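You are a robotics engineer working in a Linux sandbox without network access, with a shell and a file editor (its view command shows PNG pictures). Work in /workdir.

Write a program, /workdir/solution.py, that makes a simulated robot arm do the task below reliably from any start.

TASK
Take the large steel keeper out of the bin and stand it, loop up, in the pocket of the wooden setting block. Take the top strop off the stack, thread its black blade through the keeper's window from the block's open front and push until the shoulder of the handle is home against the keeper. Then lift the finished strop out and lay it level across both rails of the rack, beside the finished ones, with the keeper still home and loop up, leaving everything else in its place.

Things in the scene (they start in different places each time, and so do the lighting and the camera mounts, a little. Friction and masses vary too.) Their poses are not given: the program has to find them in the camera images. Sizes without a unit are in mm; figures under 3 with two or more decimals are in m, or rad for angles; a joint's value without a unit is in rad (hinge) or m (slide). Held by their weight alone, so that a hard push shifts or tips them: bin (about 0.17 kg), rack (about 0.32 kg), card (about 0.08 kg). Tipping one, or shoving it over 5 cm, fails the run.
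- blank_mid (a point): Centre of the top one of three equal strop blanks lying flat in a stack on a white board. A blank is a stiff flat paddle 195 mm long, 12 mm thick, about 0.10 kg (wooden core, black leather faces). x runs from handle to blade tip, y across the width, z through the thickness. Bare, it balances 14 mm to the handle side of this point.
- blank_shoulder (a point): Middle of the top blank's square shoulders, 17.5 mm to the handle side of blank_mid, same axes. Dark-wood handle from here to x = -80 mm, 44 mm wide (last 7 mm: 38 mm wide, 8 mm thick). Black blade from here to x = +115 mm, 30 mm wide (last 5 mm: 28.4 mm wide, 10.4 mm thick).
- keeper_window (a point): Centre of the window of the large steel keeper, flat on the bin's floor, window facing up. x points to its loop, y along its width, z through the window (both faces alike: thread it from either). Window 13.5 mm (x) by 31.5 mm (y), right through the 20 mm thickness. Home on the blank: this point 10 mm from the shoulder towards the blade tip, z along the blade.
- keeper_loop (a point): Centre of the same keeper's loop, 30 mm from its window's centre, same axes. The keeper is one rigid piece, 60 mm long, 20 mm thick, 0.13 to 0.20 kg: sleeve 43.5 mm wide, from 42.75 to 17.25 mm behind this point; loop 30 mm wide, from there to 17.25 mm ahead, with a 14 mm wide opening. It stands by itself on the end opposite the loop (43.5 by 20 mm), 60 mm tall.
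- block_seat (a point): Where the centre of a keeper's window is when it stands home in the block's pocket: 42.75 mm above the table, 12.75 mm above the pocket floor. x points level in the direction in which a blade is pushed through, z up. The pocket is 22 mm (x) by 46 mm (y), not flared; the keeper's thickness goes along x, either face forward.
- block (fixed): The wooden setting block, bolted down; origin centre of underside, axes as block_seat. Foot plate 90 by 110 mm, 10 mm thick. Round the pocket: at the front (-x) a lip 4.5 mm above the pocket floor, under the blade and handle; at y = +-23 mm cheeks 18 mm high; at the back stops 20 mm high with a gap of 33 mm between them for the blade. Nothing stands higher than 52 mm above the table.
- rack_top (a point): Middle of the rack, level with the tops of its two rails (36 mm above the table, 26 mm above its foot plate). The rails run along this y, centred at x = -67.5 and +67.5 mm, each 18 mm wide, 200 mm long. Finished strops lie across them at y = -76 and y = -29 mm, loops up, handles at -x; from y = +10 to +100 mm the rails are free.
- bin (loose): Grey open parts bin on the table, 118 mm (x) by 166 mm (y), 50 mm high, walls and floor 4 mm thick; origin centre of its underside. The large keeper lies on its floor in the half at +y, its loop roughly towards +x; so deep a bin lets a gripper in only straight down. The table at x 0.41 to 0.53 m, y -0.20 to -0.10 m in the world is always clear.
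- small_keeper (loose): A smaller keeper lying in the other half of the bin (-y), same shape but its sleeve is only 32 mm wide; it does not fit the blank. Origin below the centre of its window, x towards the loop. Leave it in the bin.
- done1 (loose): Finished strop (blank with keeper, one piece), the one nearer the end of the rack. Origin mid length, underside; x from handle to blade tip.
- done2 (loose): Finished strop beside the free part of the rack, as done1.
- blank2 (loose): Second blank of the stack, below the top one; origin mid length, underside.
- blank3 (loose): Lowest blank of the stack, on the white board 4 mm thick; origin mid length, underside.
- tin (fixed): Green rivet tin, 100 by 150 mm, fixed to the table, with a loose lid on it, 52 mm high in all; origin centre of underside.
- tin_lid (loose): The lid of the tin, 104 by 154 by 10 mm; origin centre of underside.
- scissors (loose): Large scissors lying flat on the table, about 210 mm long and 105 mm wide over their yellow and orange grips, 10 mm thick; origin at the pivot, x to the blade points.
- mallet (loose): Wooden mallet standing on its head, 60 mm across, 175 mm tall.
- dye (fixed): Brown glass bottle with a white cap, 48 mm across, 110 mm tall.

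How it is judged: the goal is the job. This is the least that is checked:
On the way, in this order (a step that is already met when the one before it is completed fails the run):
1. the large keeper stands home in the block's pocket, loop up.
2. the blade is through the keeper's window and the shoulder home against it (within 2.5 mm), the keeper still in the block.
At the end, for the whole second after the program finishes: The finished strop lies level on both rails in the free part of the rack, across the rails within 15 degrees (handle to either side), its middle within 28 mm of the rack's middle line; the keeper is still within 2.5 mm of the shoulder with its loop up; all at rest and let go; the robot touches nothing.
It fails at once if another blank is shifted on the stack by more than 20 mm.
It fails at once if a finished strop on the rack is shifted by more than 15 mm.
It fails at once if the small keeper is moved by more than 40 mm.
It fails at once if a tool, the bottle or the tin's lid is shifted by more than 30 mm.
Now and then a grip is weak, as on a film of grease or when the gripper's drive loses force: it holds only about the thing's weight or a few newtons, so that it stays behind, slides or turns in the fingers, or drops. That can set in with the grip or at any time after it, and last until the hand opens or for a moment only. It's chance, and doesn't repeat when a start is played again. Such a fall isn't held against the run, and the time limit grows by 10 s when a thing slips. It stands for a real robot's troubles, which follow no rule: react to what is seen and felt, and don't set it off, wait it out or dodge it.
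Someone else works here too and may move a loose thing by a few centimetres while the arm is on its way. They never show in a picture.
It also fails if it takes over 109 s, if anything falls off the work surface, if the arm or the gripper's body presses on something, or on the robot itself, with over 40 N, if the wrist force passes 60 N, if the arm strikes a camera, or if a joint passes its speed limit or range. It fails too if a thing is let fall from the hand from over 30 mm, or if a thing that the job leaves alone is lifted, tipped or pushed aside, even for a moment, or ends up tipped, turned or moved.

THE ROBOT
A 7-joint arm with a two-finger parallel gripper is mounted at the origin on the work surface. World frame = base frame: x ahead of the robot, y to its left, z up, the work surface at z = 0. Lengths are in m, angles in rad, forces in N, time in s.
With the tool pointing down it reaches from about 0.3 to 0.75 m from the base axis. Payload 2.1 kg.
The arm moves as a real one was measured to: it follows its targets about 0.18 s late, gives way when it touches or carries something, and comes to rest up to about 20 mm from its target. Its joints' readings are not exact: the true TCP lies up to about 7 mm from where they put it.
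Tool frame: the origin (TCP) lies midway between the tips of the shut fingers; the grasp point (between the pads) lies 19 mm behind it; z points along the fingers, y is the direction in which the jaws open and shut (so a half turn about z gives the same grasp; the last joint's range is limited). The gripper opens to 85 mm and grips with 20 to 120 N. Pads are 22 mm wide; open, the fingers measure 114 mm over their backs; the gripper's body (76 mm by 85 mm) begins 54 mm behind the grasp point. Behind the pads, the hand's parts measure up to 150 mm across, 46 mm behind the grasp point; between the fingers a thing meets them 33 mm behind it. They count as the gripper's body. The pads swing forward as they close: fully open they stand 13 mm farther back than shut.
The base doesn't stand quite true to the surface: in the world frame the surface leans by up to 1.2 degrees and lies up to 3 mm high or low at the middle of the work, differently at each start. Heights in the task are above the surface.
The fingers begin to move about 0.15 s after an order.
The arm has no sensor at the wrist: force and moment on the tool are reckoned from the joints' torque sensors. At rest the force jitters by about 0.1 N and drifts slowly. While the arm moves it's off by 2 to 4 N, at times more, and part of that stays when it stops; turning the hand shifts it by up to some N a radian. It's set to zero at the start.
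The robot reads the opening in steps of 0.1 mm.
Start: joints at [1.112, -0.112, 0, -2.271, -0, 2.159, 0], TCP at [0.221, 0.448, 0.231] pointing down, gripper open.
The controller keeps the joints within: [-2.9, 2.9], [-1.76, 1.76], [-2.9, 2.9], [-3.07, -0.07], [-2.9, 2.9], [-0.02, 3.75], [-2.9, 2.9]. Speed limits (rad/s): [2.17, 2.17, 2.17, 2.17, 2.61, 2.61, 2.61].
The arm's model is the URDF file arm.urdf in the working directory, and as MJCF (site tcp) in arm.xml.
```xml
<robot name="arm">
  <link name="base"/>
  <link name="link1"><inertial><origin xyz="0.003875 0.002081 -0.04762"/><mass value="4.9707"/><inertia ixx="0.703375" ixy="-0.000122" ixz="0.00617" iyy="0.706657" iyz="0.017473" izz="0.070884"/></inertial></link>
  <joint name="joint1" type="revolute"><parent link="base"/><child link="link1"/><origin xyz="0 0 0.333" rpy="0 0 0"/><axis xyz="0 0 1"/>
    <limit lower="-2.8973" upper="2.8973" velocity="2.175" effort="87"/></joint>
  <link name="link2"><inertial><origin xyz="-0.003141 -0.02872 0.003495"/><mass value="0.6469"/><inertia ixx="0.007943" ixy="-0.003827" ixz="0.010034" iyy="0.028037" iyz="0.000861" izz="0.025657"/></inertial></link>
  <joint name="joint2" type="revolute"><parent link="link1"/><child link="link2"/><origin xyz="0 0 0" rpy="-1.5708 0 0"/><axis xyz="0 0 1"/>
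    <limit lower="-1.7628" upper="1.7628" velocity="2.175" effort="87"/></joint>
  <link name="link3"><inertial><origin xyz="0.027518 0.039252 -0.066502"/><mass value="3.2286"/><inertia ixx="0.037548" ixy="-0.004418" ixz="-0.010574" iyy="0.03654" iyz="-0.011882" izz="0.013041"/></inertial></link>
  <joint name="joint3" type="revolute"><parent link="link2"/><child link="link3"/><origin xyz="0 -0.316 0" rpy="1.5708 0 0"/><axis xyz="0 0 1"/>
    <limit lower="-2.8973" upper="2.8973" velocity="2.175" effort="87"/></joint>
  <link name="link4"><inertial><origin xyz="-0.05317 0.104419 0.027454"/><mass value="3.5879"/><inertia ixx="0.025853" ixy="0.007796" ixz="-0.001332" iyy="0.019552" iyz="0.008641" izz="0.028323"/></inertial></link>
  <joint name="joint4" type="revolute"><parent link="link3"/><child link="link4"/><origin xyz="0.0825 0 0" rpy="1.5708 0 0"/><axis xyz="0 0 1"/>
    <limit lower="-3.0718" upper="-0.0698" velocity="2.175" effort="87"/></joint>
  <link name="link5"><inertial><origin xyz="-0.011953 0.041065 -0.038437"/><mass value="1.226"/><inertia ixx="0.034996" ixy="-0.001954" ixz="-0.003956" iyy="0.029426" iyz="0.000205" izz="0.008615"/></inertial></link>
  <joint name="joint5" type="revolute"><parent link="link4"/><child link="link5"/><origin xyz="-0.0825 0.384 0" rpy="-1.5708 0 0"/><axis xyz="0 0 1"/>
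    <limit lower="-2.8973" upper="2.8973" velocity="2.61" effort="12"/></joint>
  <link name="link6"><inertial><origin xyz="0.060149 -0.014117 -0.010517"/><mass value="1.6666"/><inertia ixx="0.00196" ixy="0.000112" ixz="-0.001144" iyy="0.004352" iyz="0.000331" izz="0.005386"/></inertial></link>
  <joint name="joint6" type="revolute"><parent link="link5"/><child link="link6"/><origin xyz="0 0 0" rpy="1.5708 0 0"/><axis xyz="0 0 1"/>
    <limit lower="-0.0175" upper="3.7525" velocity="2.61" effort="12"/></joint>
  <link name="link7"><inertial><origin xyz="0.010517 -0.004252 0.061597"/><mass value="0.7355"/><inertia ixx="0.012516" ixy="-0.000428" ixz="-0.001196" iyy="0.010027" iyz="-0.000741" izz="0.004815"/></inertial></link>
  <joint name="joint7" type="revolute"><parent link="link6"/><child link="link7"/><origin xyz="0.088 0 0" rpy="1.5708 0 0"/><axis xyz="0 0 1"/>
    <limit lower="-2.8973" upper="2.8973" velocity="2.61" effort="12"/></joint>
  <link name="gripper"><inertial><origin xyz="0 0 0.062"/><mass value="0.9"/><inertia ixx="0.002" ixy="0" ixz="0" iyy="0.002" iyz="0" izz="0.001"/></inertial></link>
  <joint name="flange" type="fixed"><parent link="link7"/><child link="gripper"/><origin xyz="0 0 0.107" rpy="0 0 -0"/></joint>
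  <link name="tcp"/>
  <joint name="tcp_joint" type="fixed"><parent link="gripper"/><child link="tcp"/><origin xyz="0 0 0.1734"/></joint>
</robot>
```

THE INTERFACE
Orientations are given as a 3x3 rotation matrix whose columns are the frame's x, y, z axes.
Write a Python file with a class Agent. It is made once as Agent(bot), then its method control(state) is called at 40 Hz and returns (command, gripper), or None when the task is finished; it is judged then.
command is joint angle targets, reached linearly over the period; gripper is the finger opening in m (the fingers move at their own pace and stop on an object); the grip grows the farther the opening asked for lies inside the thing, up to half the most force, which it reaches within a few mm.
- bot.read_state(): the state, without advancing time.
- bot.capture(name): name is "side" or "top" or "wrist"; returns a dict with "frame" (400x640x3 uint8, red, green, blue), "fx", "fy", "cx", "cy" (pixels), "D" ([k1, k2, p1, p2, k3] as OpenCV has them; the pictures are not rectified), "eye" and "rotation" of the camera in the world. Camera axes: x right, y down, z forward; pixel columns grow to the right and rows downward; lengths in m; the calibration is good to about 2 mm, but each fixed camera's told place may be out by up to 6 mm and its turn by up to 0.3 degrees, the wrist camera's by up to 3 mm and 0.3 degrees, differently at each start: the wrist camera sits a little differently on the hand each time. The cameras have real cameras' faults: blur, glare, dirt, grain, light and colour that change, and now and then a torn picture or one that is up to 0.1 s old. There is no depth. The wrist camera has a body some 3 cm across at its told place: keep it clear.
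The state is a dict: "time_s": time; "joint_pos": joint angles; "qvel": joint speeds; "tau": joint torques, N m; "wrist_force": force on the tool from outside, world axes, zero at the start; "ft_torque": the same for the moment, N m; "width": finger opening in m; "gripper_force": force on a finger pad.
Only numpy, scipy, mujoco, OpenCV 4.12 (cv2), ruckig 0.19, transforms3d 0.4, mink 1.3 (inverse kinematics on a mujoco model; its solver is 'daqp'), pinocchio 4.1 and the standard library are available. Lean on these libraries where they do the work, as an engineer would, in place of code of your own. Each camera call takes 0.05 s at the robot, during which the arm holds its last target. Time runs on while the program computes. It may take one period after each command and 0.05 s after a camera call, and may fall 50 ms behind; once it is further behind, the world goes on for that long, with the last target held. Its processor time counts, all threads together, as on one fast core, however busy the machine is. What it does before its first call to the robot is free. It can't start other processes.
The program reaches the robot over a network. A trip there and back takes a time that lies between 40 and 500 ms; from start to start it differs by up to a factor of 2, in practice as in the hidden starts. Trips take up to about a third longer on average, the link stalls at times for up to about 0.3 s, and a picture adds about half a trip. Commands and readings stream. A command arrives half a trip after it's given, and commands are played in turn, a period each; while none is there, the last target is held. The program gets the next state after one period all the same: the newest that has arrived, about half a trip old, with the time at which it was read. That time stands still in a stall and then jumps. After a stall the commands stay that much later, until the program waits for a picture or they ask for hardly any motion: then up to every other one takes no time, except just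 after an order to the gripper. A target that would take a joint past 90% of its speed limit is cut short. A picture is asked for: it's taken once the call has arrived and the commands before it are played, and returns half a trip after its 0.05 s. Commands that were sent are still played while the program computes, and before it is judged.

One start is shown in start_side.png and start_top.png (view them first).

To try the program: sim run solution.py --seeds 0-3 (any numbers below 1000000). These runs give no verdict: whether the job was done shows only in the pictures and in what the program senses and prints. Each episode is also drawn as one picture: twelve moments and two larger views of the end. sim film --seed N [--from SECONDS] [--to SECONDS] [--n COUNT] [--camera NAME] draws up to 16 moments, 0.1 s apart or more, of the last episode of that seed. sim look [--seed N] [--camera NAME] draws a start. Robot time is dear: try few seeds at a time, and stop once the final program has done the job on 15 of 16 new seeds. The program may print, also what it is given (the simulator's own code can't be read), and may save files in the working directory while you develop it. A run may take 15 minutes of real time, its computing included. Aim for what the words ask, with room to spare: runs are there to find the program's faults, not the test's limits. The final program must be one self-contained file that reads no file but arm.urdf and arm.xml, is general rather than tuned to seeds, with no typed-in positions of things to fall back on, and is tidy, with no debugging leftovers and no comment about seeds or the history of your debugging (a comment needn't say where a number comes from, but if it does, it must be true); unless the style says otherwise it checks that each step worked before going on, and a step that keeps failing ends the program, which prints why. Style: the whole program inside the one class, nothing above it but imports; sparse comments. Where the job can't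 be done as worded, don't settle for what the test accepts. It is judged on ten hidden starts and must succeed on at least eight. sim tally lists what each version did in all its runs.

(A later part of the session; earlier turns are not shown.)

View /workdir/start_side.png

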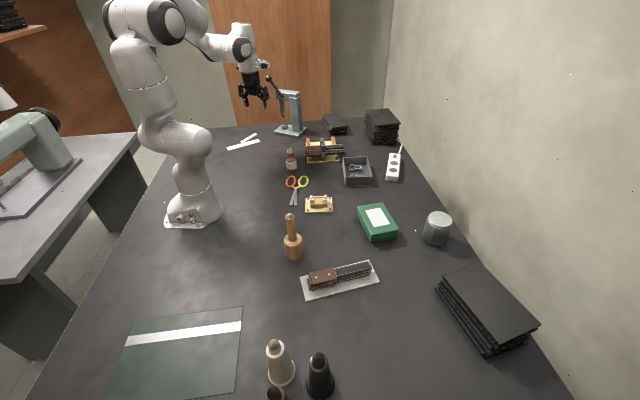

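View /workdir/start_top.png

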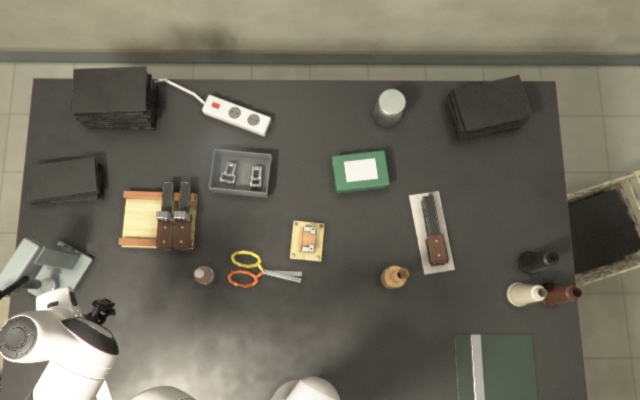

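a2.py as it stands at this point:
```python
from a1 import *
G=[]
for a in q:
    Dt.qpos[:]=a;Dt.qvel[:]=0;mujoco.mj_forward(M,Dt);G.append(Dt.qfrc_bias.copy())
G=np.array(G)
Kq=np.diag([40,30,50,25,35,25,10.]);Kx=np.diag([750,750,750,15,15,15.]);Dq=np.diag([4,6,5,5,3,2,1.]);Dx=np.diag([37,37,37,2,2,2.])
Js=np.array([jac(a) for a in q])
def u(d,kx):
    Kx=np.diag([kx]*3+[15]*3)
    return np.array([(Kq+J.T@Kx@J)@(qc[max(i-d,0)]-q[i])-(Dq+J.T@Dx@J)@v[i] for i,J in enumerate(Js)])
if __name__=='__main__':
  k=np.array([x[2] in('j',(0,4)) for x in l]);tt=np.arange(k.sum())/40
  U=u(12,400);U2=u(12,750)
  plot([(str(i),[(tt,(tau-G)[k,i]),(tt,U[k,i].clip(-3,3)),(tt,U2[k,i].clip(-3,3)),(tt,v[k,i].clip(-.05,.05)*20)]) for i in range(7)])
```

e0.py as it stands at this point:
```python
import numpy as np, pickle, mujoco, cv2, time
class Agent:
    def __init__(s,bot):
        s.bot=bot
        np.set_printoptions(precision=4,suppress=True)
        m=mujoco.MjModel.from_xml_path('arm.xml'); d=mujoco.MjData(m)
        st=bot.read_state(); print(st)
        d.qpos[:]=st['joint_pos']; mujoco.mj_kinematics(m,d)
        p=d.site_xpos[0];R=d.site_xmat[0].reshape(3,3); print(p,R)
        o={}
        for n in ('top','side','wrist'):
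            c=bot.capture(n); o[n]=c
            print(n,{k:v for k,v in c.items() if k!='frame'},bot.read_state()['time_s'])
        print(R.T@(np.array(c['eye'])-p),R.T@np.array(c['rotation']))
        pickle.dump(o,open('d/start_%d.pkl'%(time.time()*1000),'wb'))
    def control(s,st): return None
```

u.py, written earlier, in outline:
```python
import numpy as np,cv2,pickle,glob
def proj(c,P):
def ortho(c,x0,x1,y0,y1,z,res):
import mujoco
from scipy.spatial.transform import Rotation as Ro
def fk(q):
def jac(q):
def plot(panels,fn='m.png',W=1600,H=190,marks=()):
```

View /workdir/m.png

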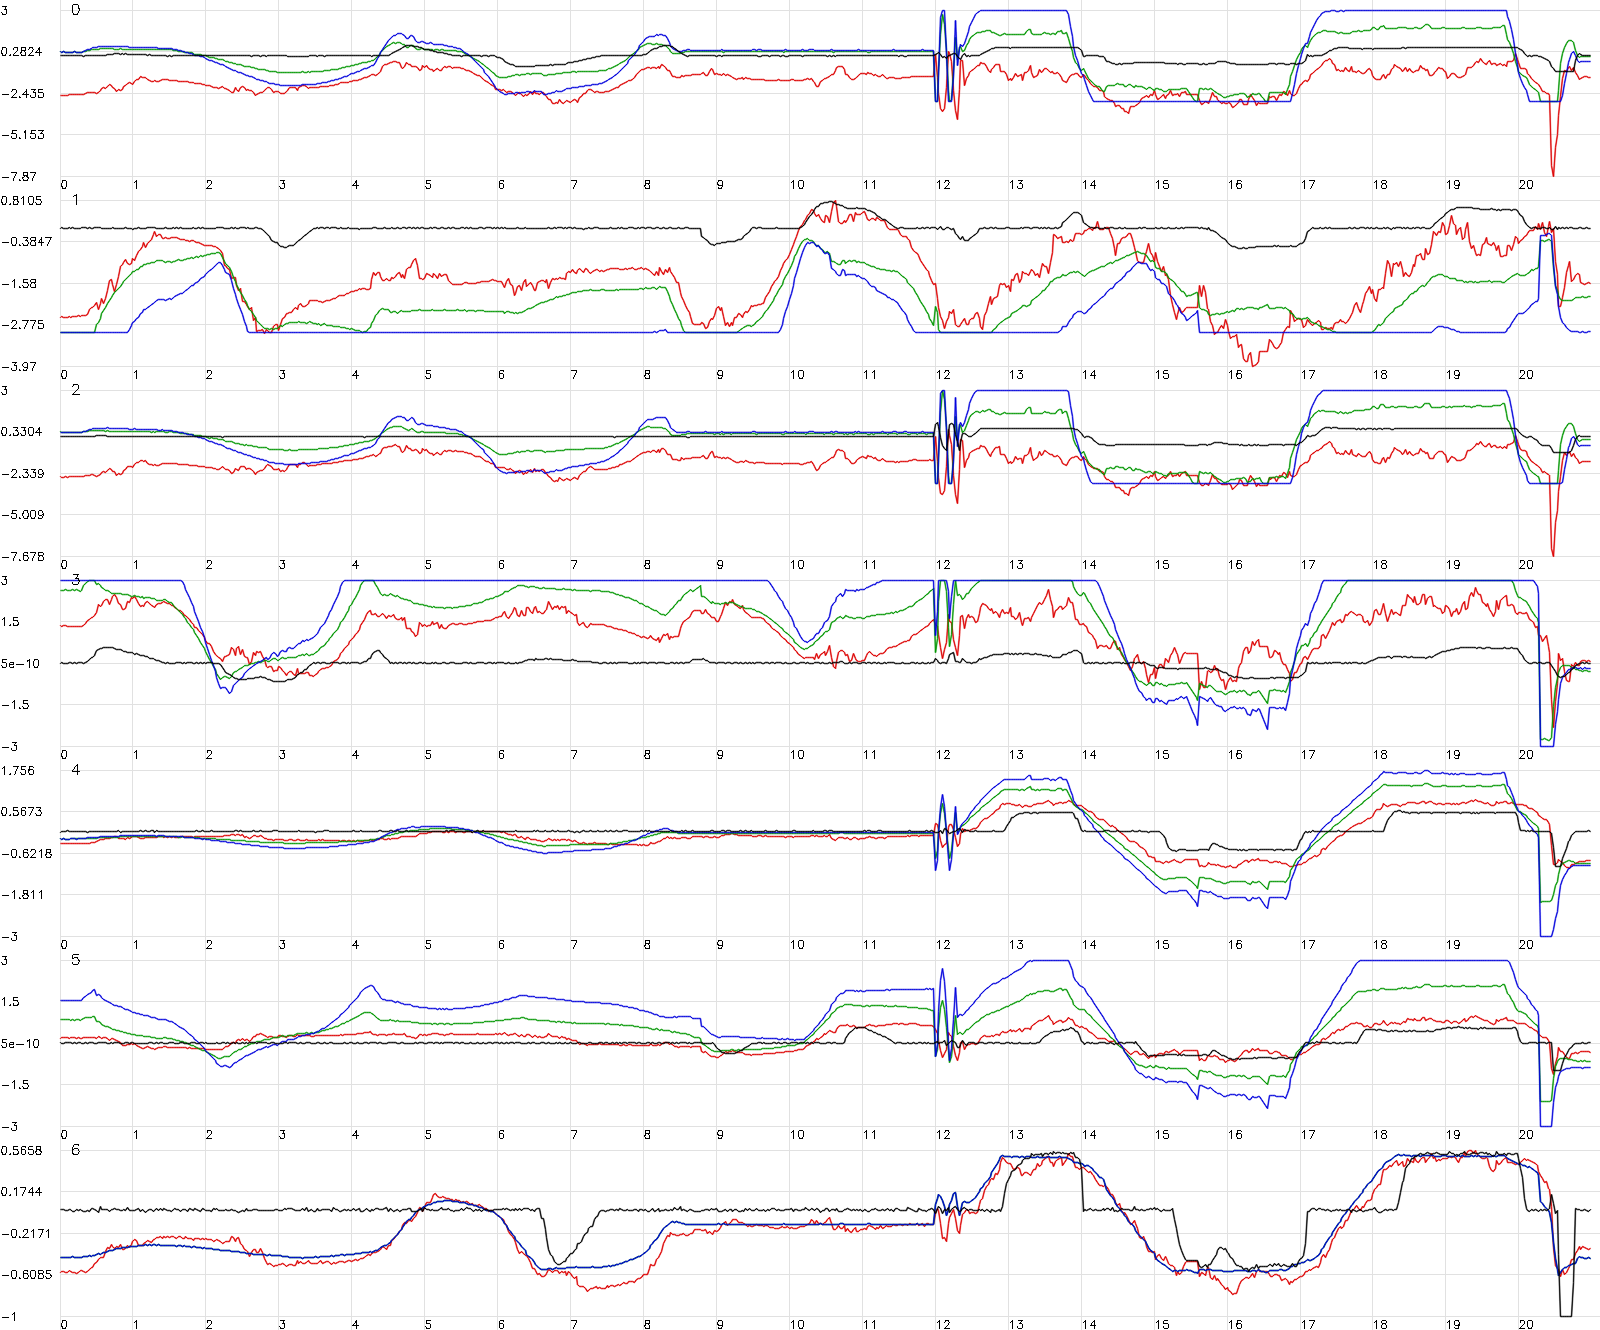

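```bash
cd /workdir; cat > a3.py <<'E'
from a2 import *
from scipy.optimize import least_squares
T=np.array([x[0]['ft_torque'] for x in l])
Y=tau-G+np.einsum('nij,ni->nj',Js,np.c_[F,T])
# playback time of command i = t[i]+off, per segment
segs=[(26.8,38.0),(75,77.7),(79.6,83.3),(39,50),(63,68)]
def model(x,offs):
    out=[]
    for (a,b),o in zip(segs,offs):
        k=np.where((t>a)&(t<b))[0];base=np.median(ts[k]-t[k])
        qd=np.array([np.interp(ts[k]-base-o,t,qc[:,j]) for j in range(7)]).T
        J=Js[k];K=np.diag(x[:7])+np.einsum('nij,i,nik->njk',J,np.repeat(x[7:9],3),J);D=np.diag(x[9:16])+np.einsum('nij,i,nik->njk',J,np.repeat(x[16:18],3),J)
        out.append((k,np.einsum('njk,nk->nj',K,qd-q[k])-np.einsum('njk,nk->nj',D,v[k])+x[18:25]))
    return np.concatenate([o[0] for o in out]),np.vstack([o[1] for o in out])
segs=segs[:3]
def res(x):
    k,U=model(x[:25],x[25:]);return (U-Y[k]).ravel()
r=least_squares(res,np.r_[np.diag(Kq),400,15,np.diag(Dq),37,2,np.zeros(7),.27,.37,.45],loss='soft_l1',f_scale=.05)
print(r.x,np.median(abs(r.fun.reshape(-1,7)),0))
k,U=model(r.x[:25],r.x[25:]);tt=np.arange(len(k))/40
plot([(str(i),[(tt,Y[k,i].clip(-4,4)),(tt,U[:,i].clip(-4,4)),(tt,v[k,i].clip(-.05,.05)*20)]) for i in range(7)])
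for j in range(7):
    print(j,[np.percentile(Y[k,j][(s*v[k,j]>.006)&(s*v[k,j]<.06)],[15,50,85]) for s in (1,-1)])
E
python a3.py
```

View /workdir/m.png

```text
[ 70.0311  51.6108  54.8937  26.1535  28.6649  19.944   10.8955 263.3803  14.0652  10.0712   4.5369   6.9048  12.8218   4.4944  10.7012   0.5718  21.7248   1.2778
   0.103    0.0425   0.2014   0.4745   0.3372   0.0962   0.0341   0.3094   0.401    0.45  ] [0.0467 0.1    0.1012 0.167  0.0549 0.1064 0.0087]
0 [array([0.5206, 0.5937, 0.6624]), array([-1.0637, -0.9634, -0.9013])]
1 [array([-0.6199, -0.4504, -0.2909]), array([-3.0625, -2.8801, -2.6637])]
2 [array([0.5655, 0.6254, 0.6756]), array([-1.0083, -0.8047, -0.7264])]
3 [array([2.3083, 2.4012, 2.5373]), array([0.1625, 0.412 , 0.582 ])]
4 [array([1.0103, 1.1232, 1.1907]), array([-0.7146, -0.617 , -0.5262])]
5 [array([0.9484, 1.0311, 1.1538]), array([-0.2291, -0.1608, -0.0718])]
6 [array([0.499 , 0.5096, 0.52  ]), array([-0.5224, -0.5135, -0.4979])]
```

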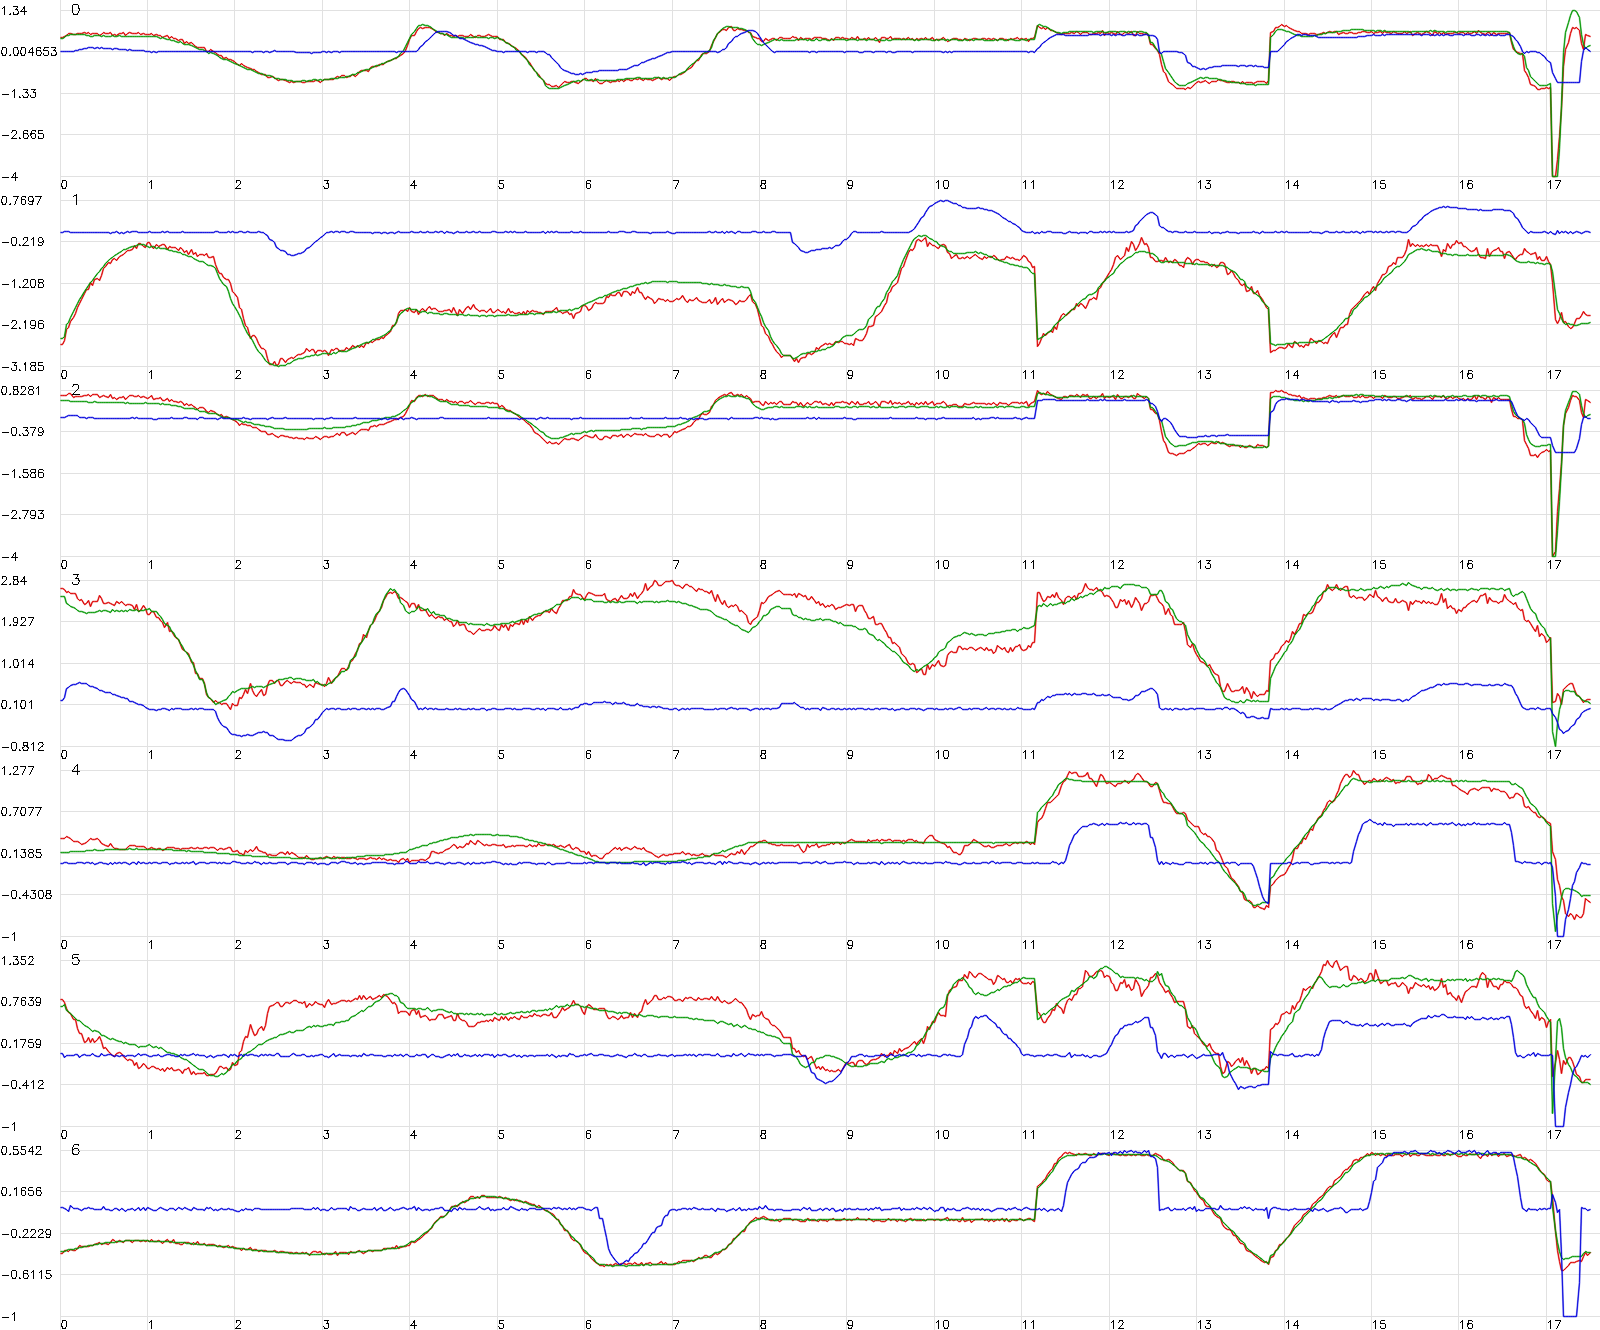

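```bash
cd /workdir; cat > a3.py <<'E'
from a2 import *
from scipy.optimize import least_squares
T=np.array([x[0]['ft_torque'] for x in l]);Z=np.array([fk(a)[1][:,2] for a in q])
def sh(J,z,d):
    J=J.copy();J[:,:3]+=np.cross(J[:,3:],-d*z[:,:,None],axis=1);return J
segs=[(26.8,38.0),(75,77.7),(79.6,83.3)]
def model(x):
    out=[]
    for (a,b),o in zip(segs,x[27:]):
        k=np.where((t>a)&(t<b))[0];base=np.median(ts[k]-t[k])
        qd=np.array([np.interp(ts[k]-base-o,t,qc[:,j]) for j in range(7)]).T
        J=sh(Js[k],Z[k],x[25]);K=np.diag(x[:7])+np.einsum('nij,i,nik->njk',J,np.repeat(x[7:9],3),J);D=np.diag(x[9:16])+np.einsum('nij,i,nik->njk',J,np.repeat(x[16:18],3),J)
        Y=(tau-G)[k]+np.einsum('nij,ni->nj',sh(Js[k],Z[k],x[26]),np.c_[F,T][k])
        out.append((k,np.einsum('njk,nk->nj',K,qd-q[k])-np.einsum('njk,nk->nj',D,v[k])+x[18:25],Y))
    return [np.concatenate([o[i] for o in out]) for i in range(3)]
def res(x):
    k,U,Y=model(x);return (U-Y).ravel()
r=least_squares(res,np.r_[np.diag(Kq),400,15,np.diag(Dq),37,2,np.zeros(7),.17,.17,.3,.4,.45],loss='soft_l1',f_scale=.05)
print(r.x,np.median(abs(r.fun.reshape(-1,7)),0))
k,U,Y=model(r.x);tt=np.arange(len(k))/40
plot([(str(i),[(tt,Y[:,i].clip(-4,4)),(tt,U[:,i].clip(-4,4)),(tt,v[k,i].clip(-.05,.05)*20)]) for i in range(7)])
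for j in range(7):
    print(j,[np.percentile((U-r.x[18:25])[:,j][(s*v[k,j]>.006)&(s*v[k,j]<.06)],[15,50,85]) for s in (1,-1)])
Y=(tau-G)+np.einsum('nij,ni->nj',sh(Js,Z,r.x[26]),np.c_[F,T]);k=t<26
plot([(str(i),[(t[k],Y[k,i].clip(-6,6)),(t[k],v[k,i].clip(-.05,.05)*20),(t[k],v[k,i]*3)]) for i in range(7)],'m2.png')
E
python a3.py
```

View /workdir/m.png

View /workdir/m2.png

```text
[ 38.0847  31.1611  29.5122  23.5095  34.6374  25.0767   9.3844 391.9813  15.5718   3.2206   6.8614   2.5823   3.527    3.458    2.0589   0.9297  32.0792   2.0196
   0.1319   0.263    0.1181   0.2248  -0.0241   0.049    0.0306   0.1716   0.1791   0.3331   0.4023   0.451 ] [0.0269 0.0346 0.0265 0.0347 0.0091 0.0167 0.0071]
0 [array([0.3805, 0.4721, 0.5552]), array([-1.2429, -1.0996, -1.0093])]
1 [array([-0.6861, -0.6229, -0.4838]), array([-3.0892, -2.9901, -2.8463])]
2 [array([0.3714, 0.3866, 0.4086]), array([-1.2799, -1.0258, -0.9993])]
3 [array([1.9768, 2.0393, 2.0696]), array([-0.0197,  0.0767,  0.1038])]
4 [array([0.8189, 0.8236, 0.8291]), array([-0.9094, -0.8669, -0.837 ])]
5 [array([0.8394, 0.846 , 0.8534]), array([-0.3452, -0.3306, -0.2974])]
6 [array([0.4769, 0.481 , 0.4845]), array([-0.538 , -0.5348, -0.5301])]
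```

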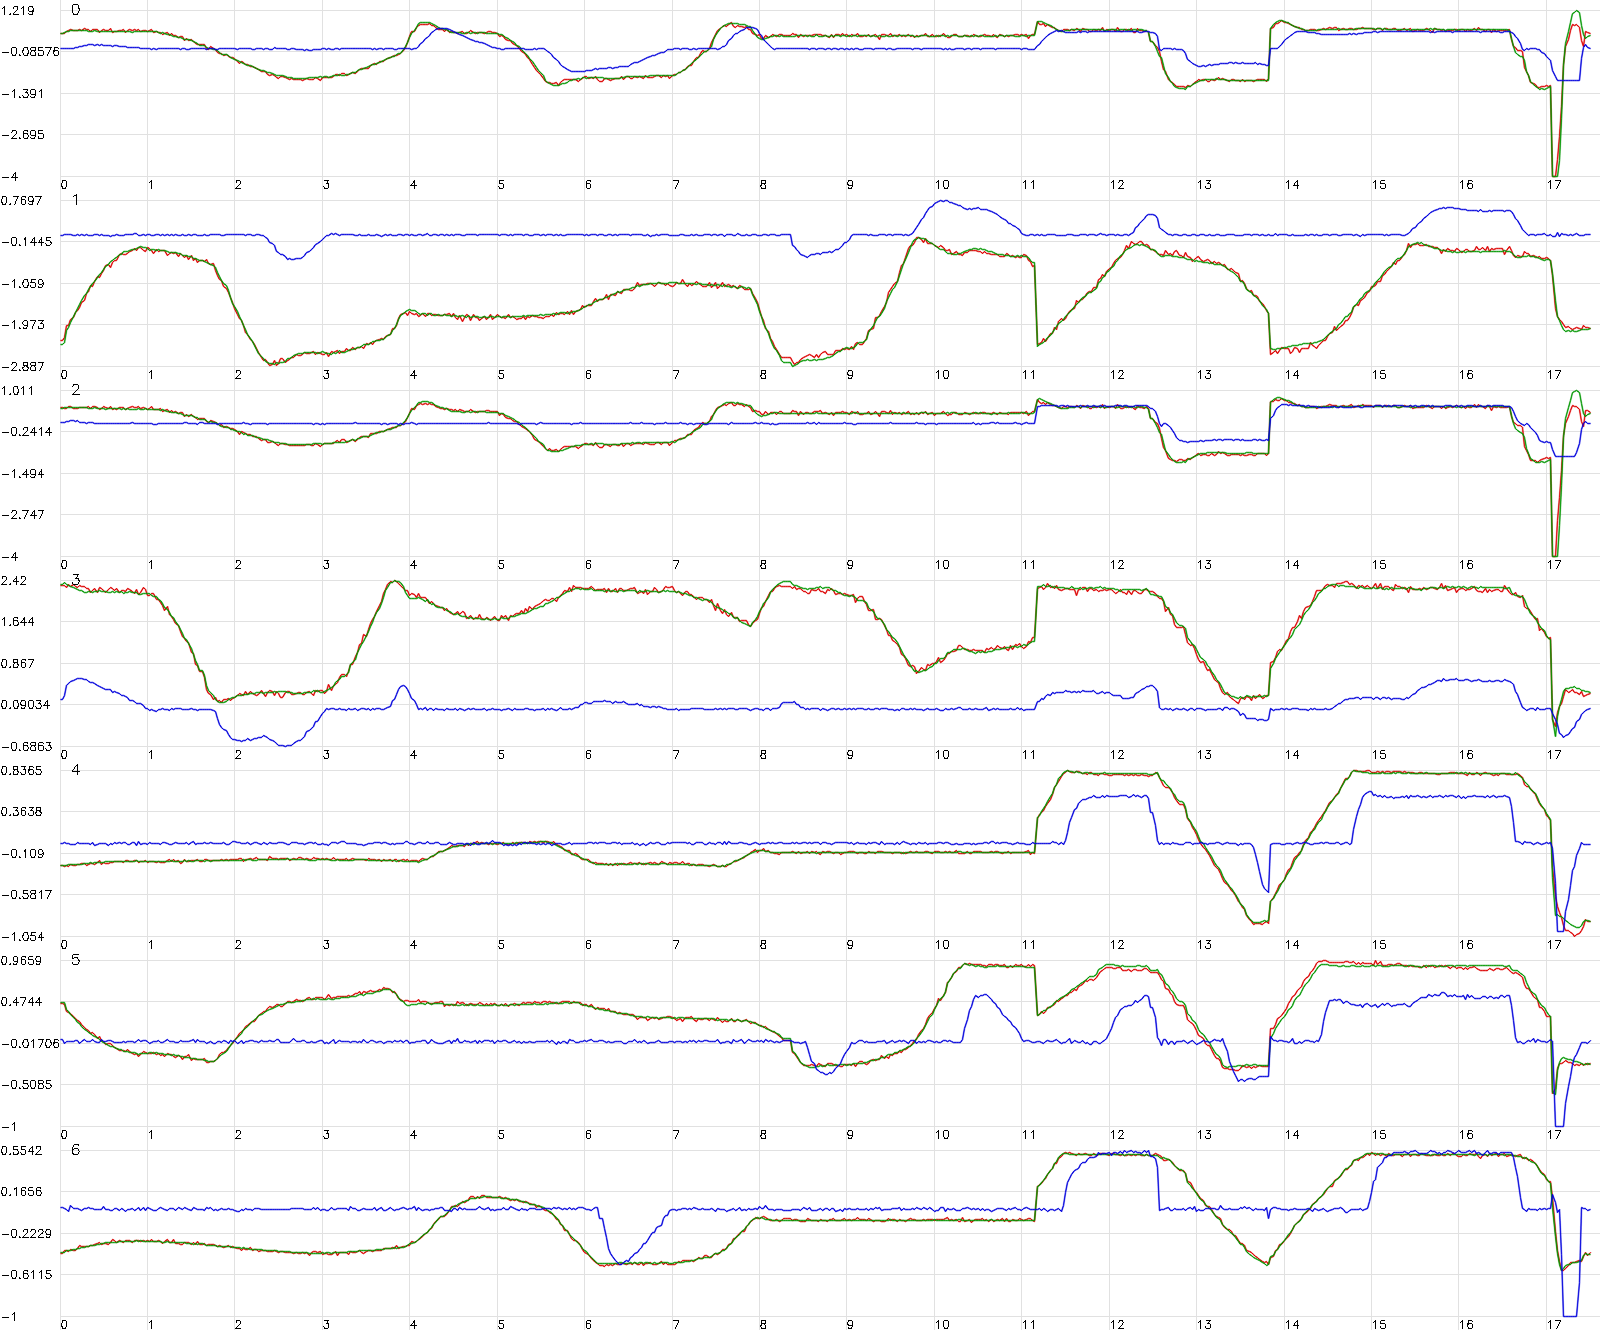

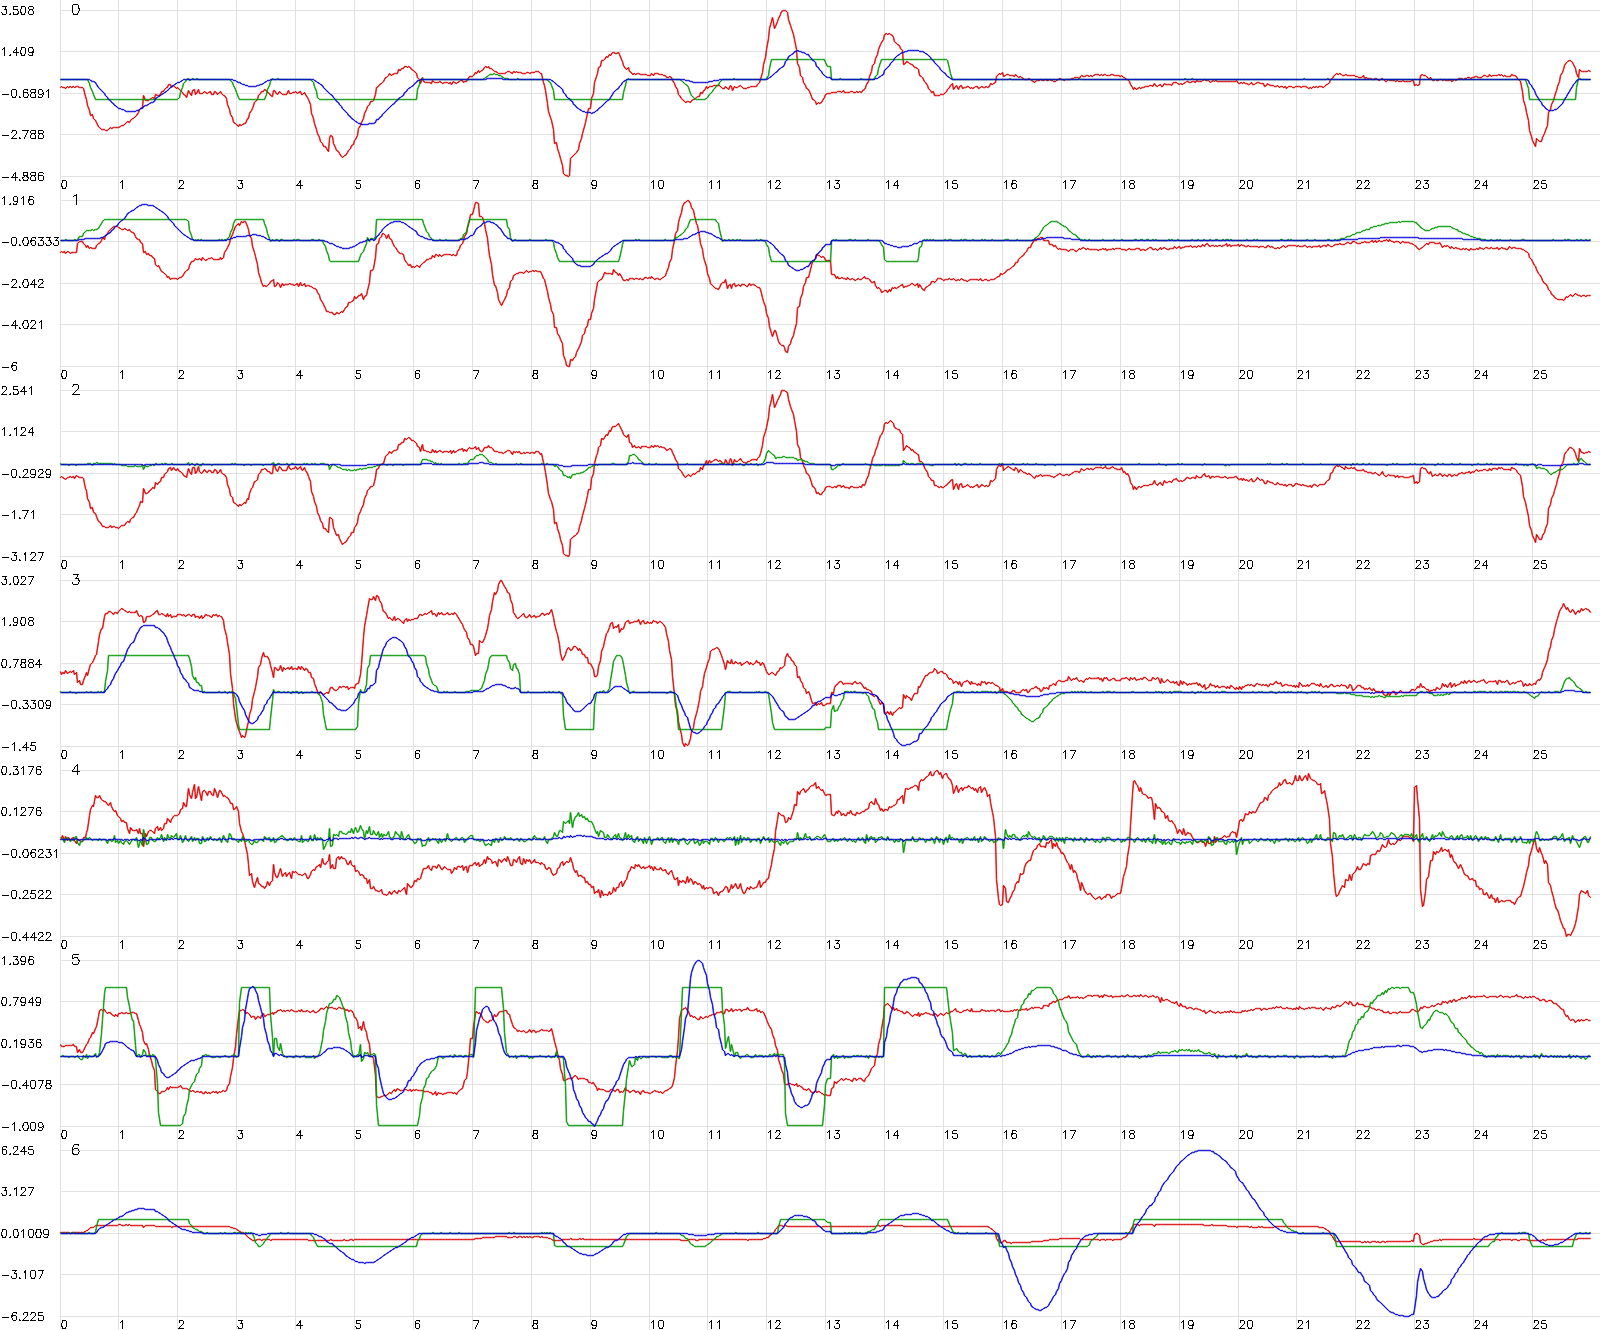

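```bash
cd /workdir; sed -i 's/print(/(lambda *a:0)(/g' e0.py; sim run e0.py --seeds 2-13 | grep ran; python -c "
from u import *
l,p=pickle.load(open('d/e1.pkl','rb'))
def cr(i,x,y,w=240,h=200): return cv2.resize(bright(p[i]['frame'][y:y+h,x:x+w]),(720,600),interpolation=cv2.INTER_CUBIC)
av=np.mean([np.log(c['frame']+3.) for c in p[1:11]],0);p.append({'frame':np.exp(av)-3+1e-6})
cv2.imwrite('m.png',np.vstack([np.hstack([cr(8,210,45),cr(10,180,120)]),np.hstack([cr(4,210,90),cr(6,190,0)]),np.hstack([cr(-1,130,200),cr(-1,400,200)])]))"
```

View /workdir/m.png

```text
seed 2: ran (2.05 s)
seed 3: ran (1.99 s)
seed 4: ran (2.41 s)
seed 5: ran (2.13 s)
seed 6: ran (2.38 s)
seed 7: ran (2.02 s)
seed 8: ran (2.33 s)
seed 9: ran (2.04 s)
seed 10: ran (2.13 s)
seed 11: ran (2.2 s)
seed 12: ran (2.13 s)
seed 13: ran (2.35 s)
```

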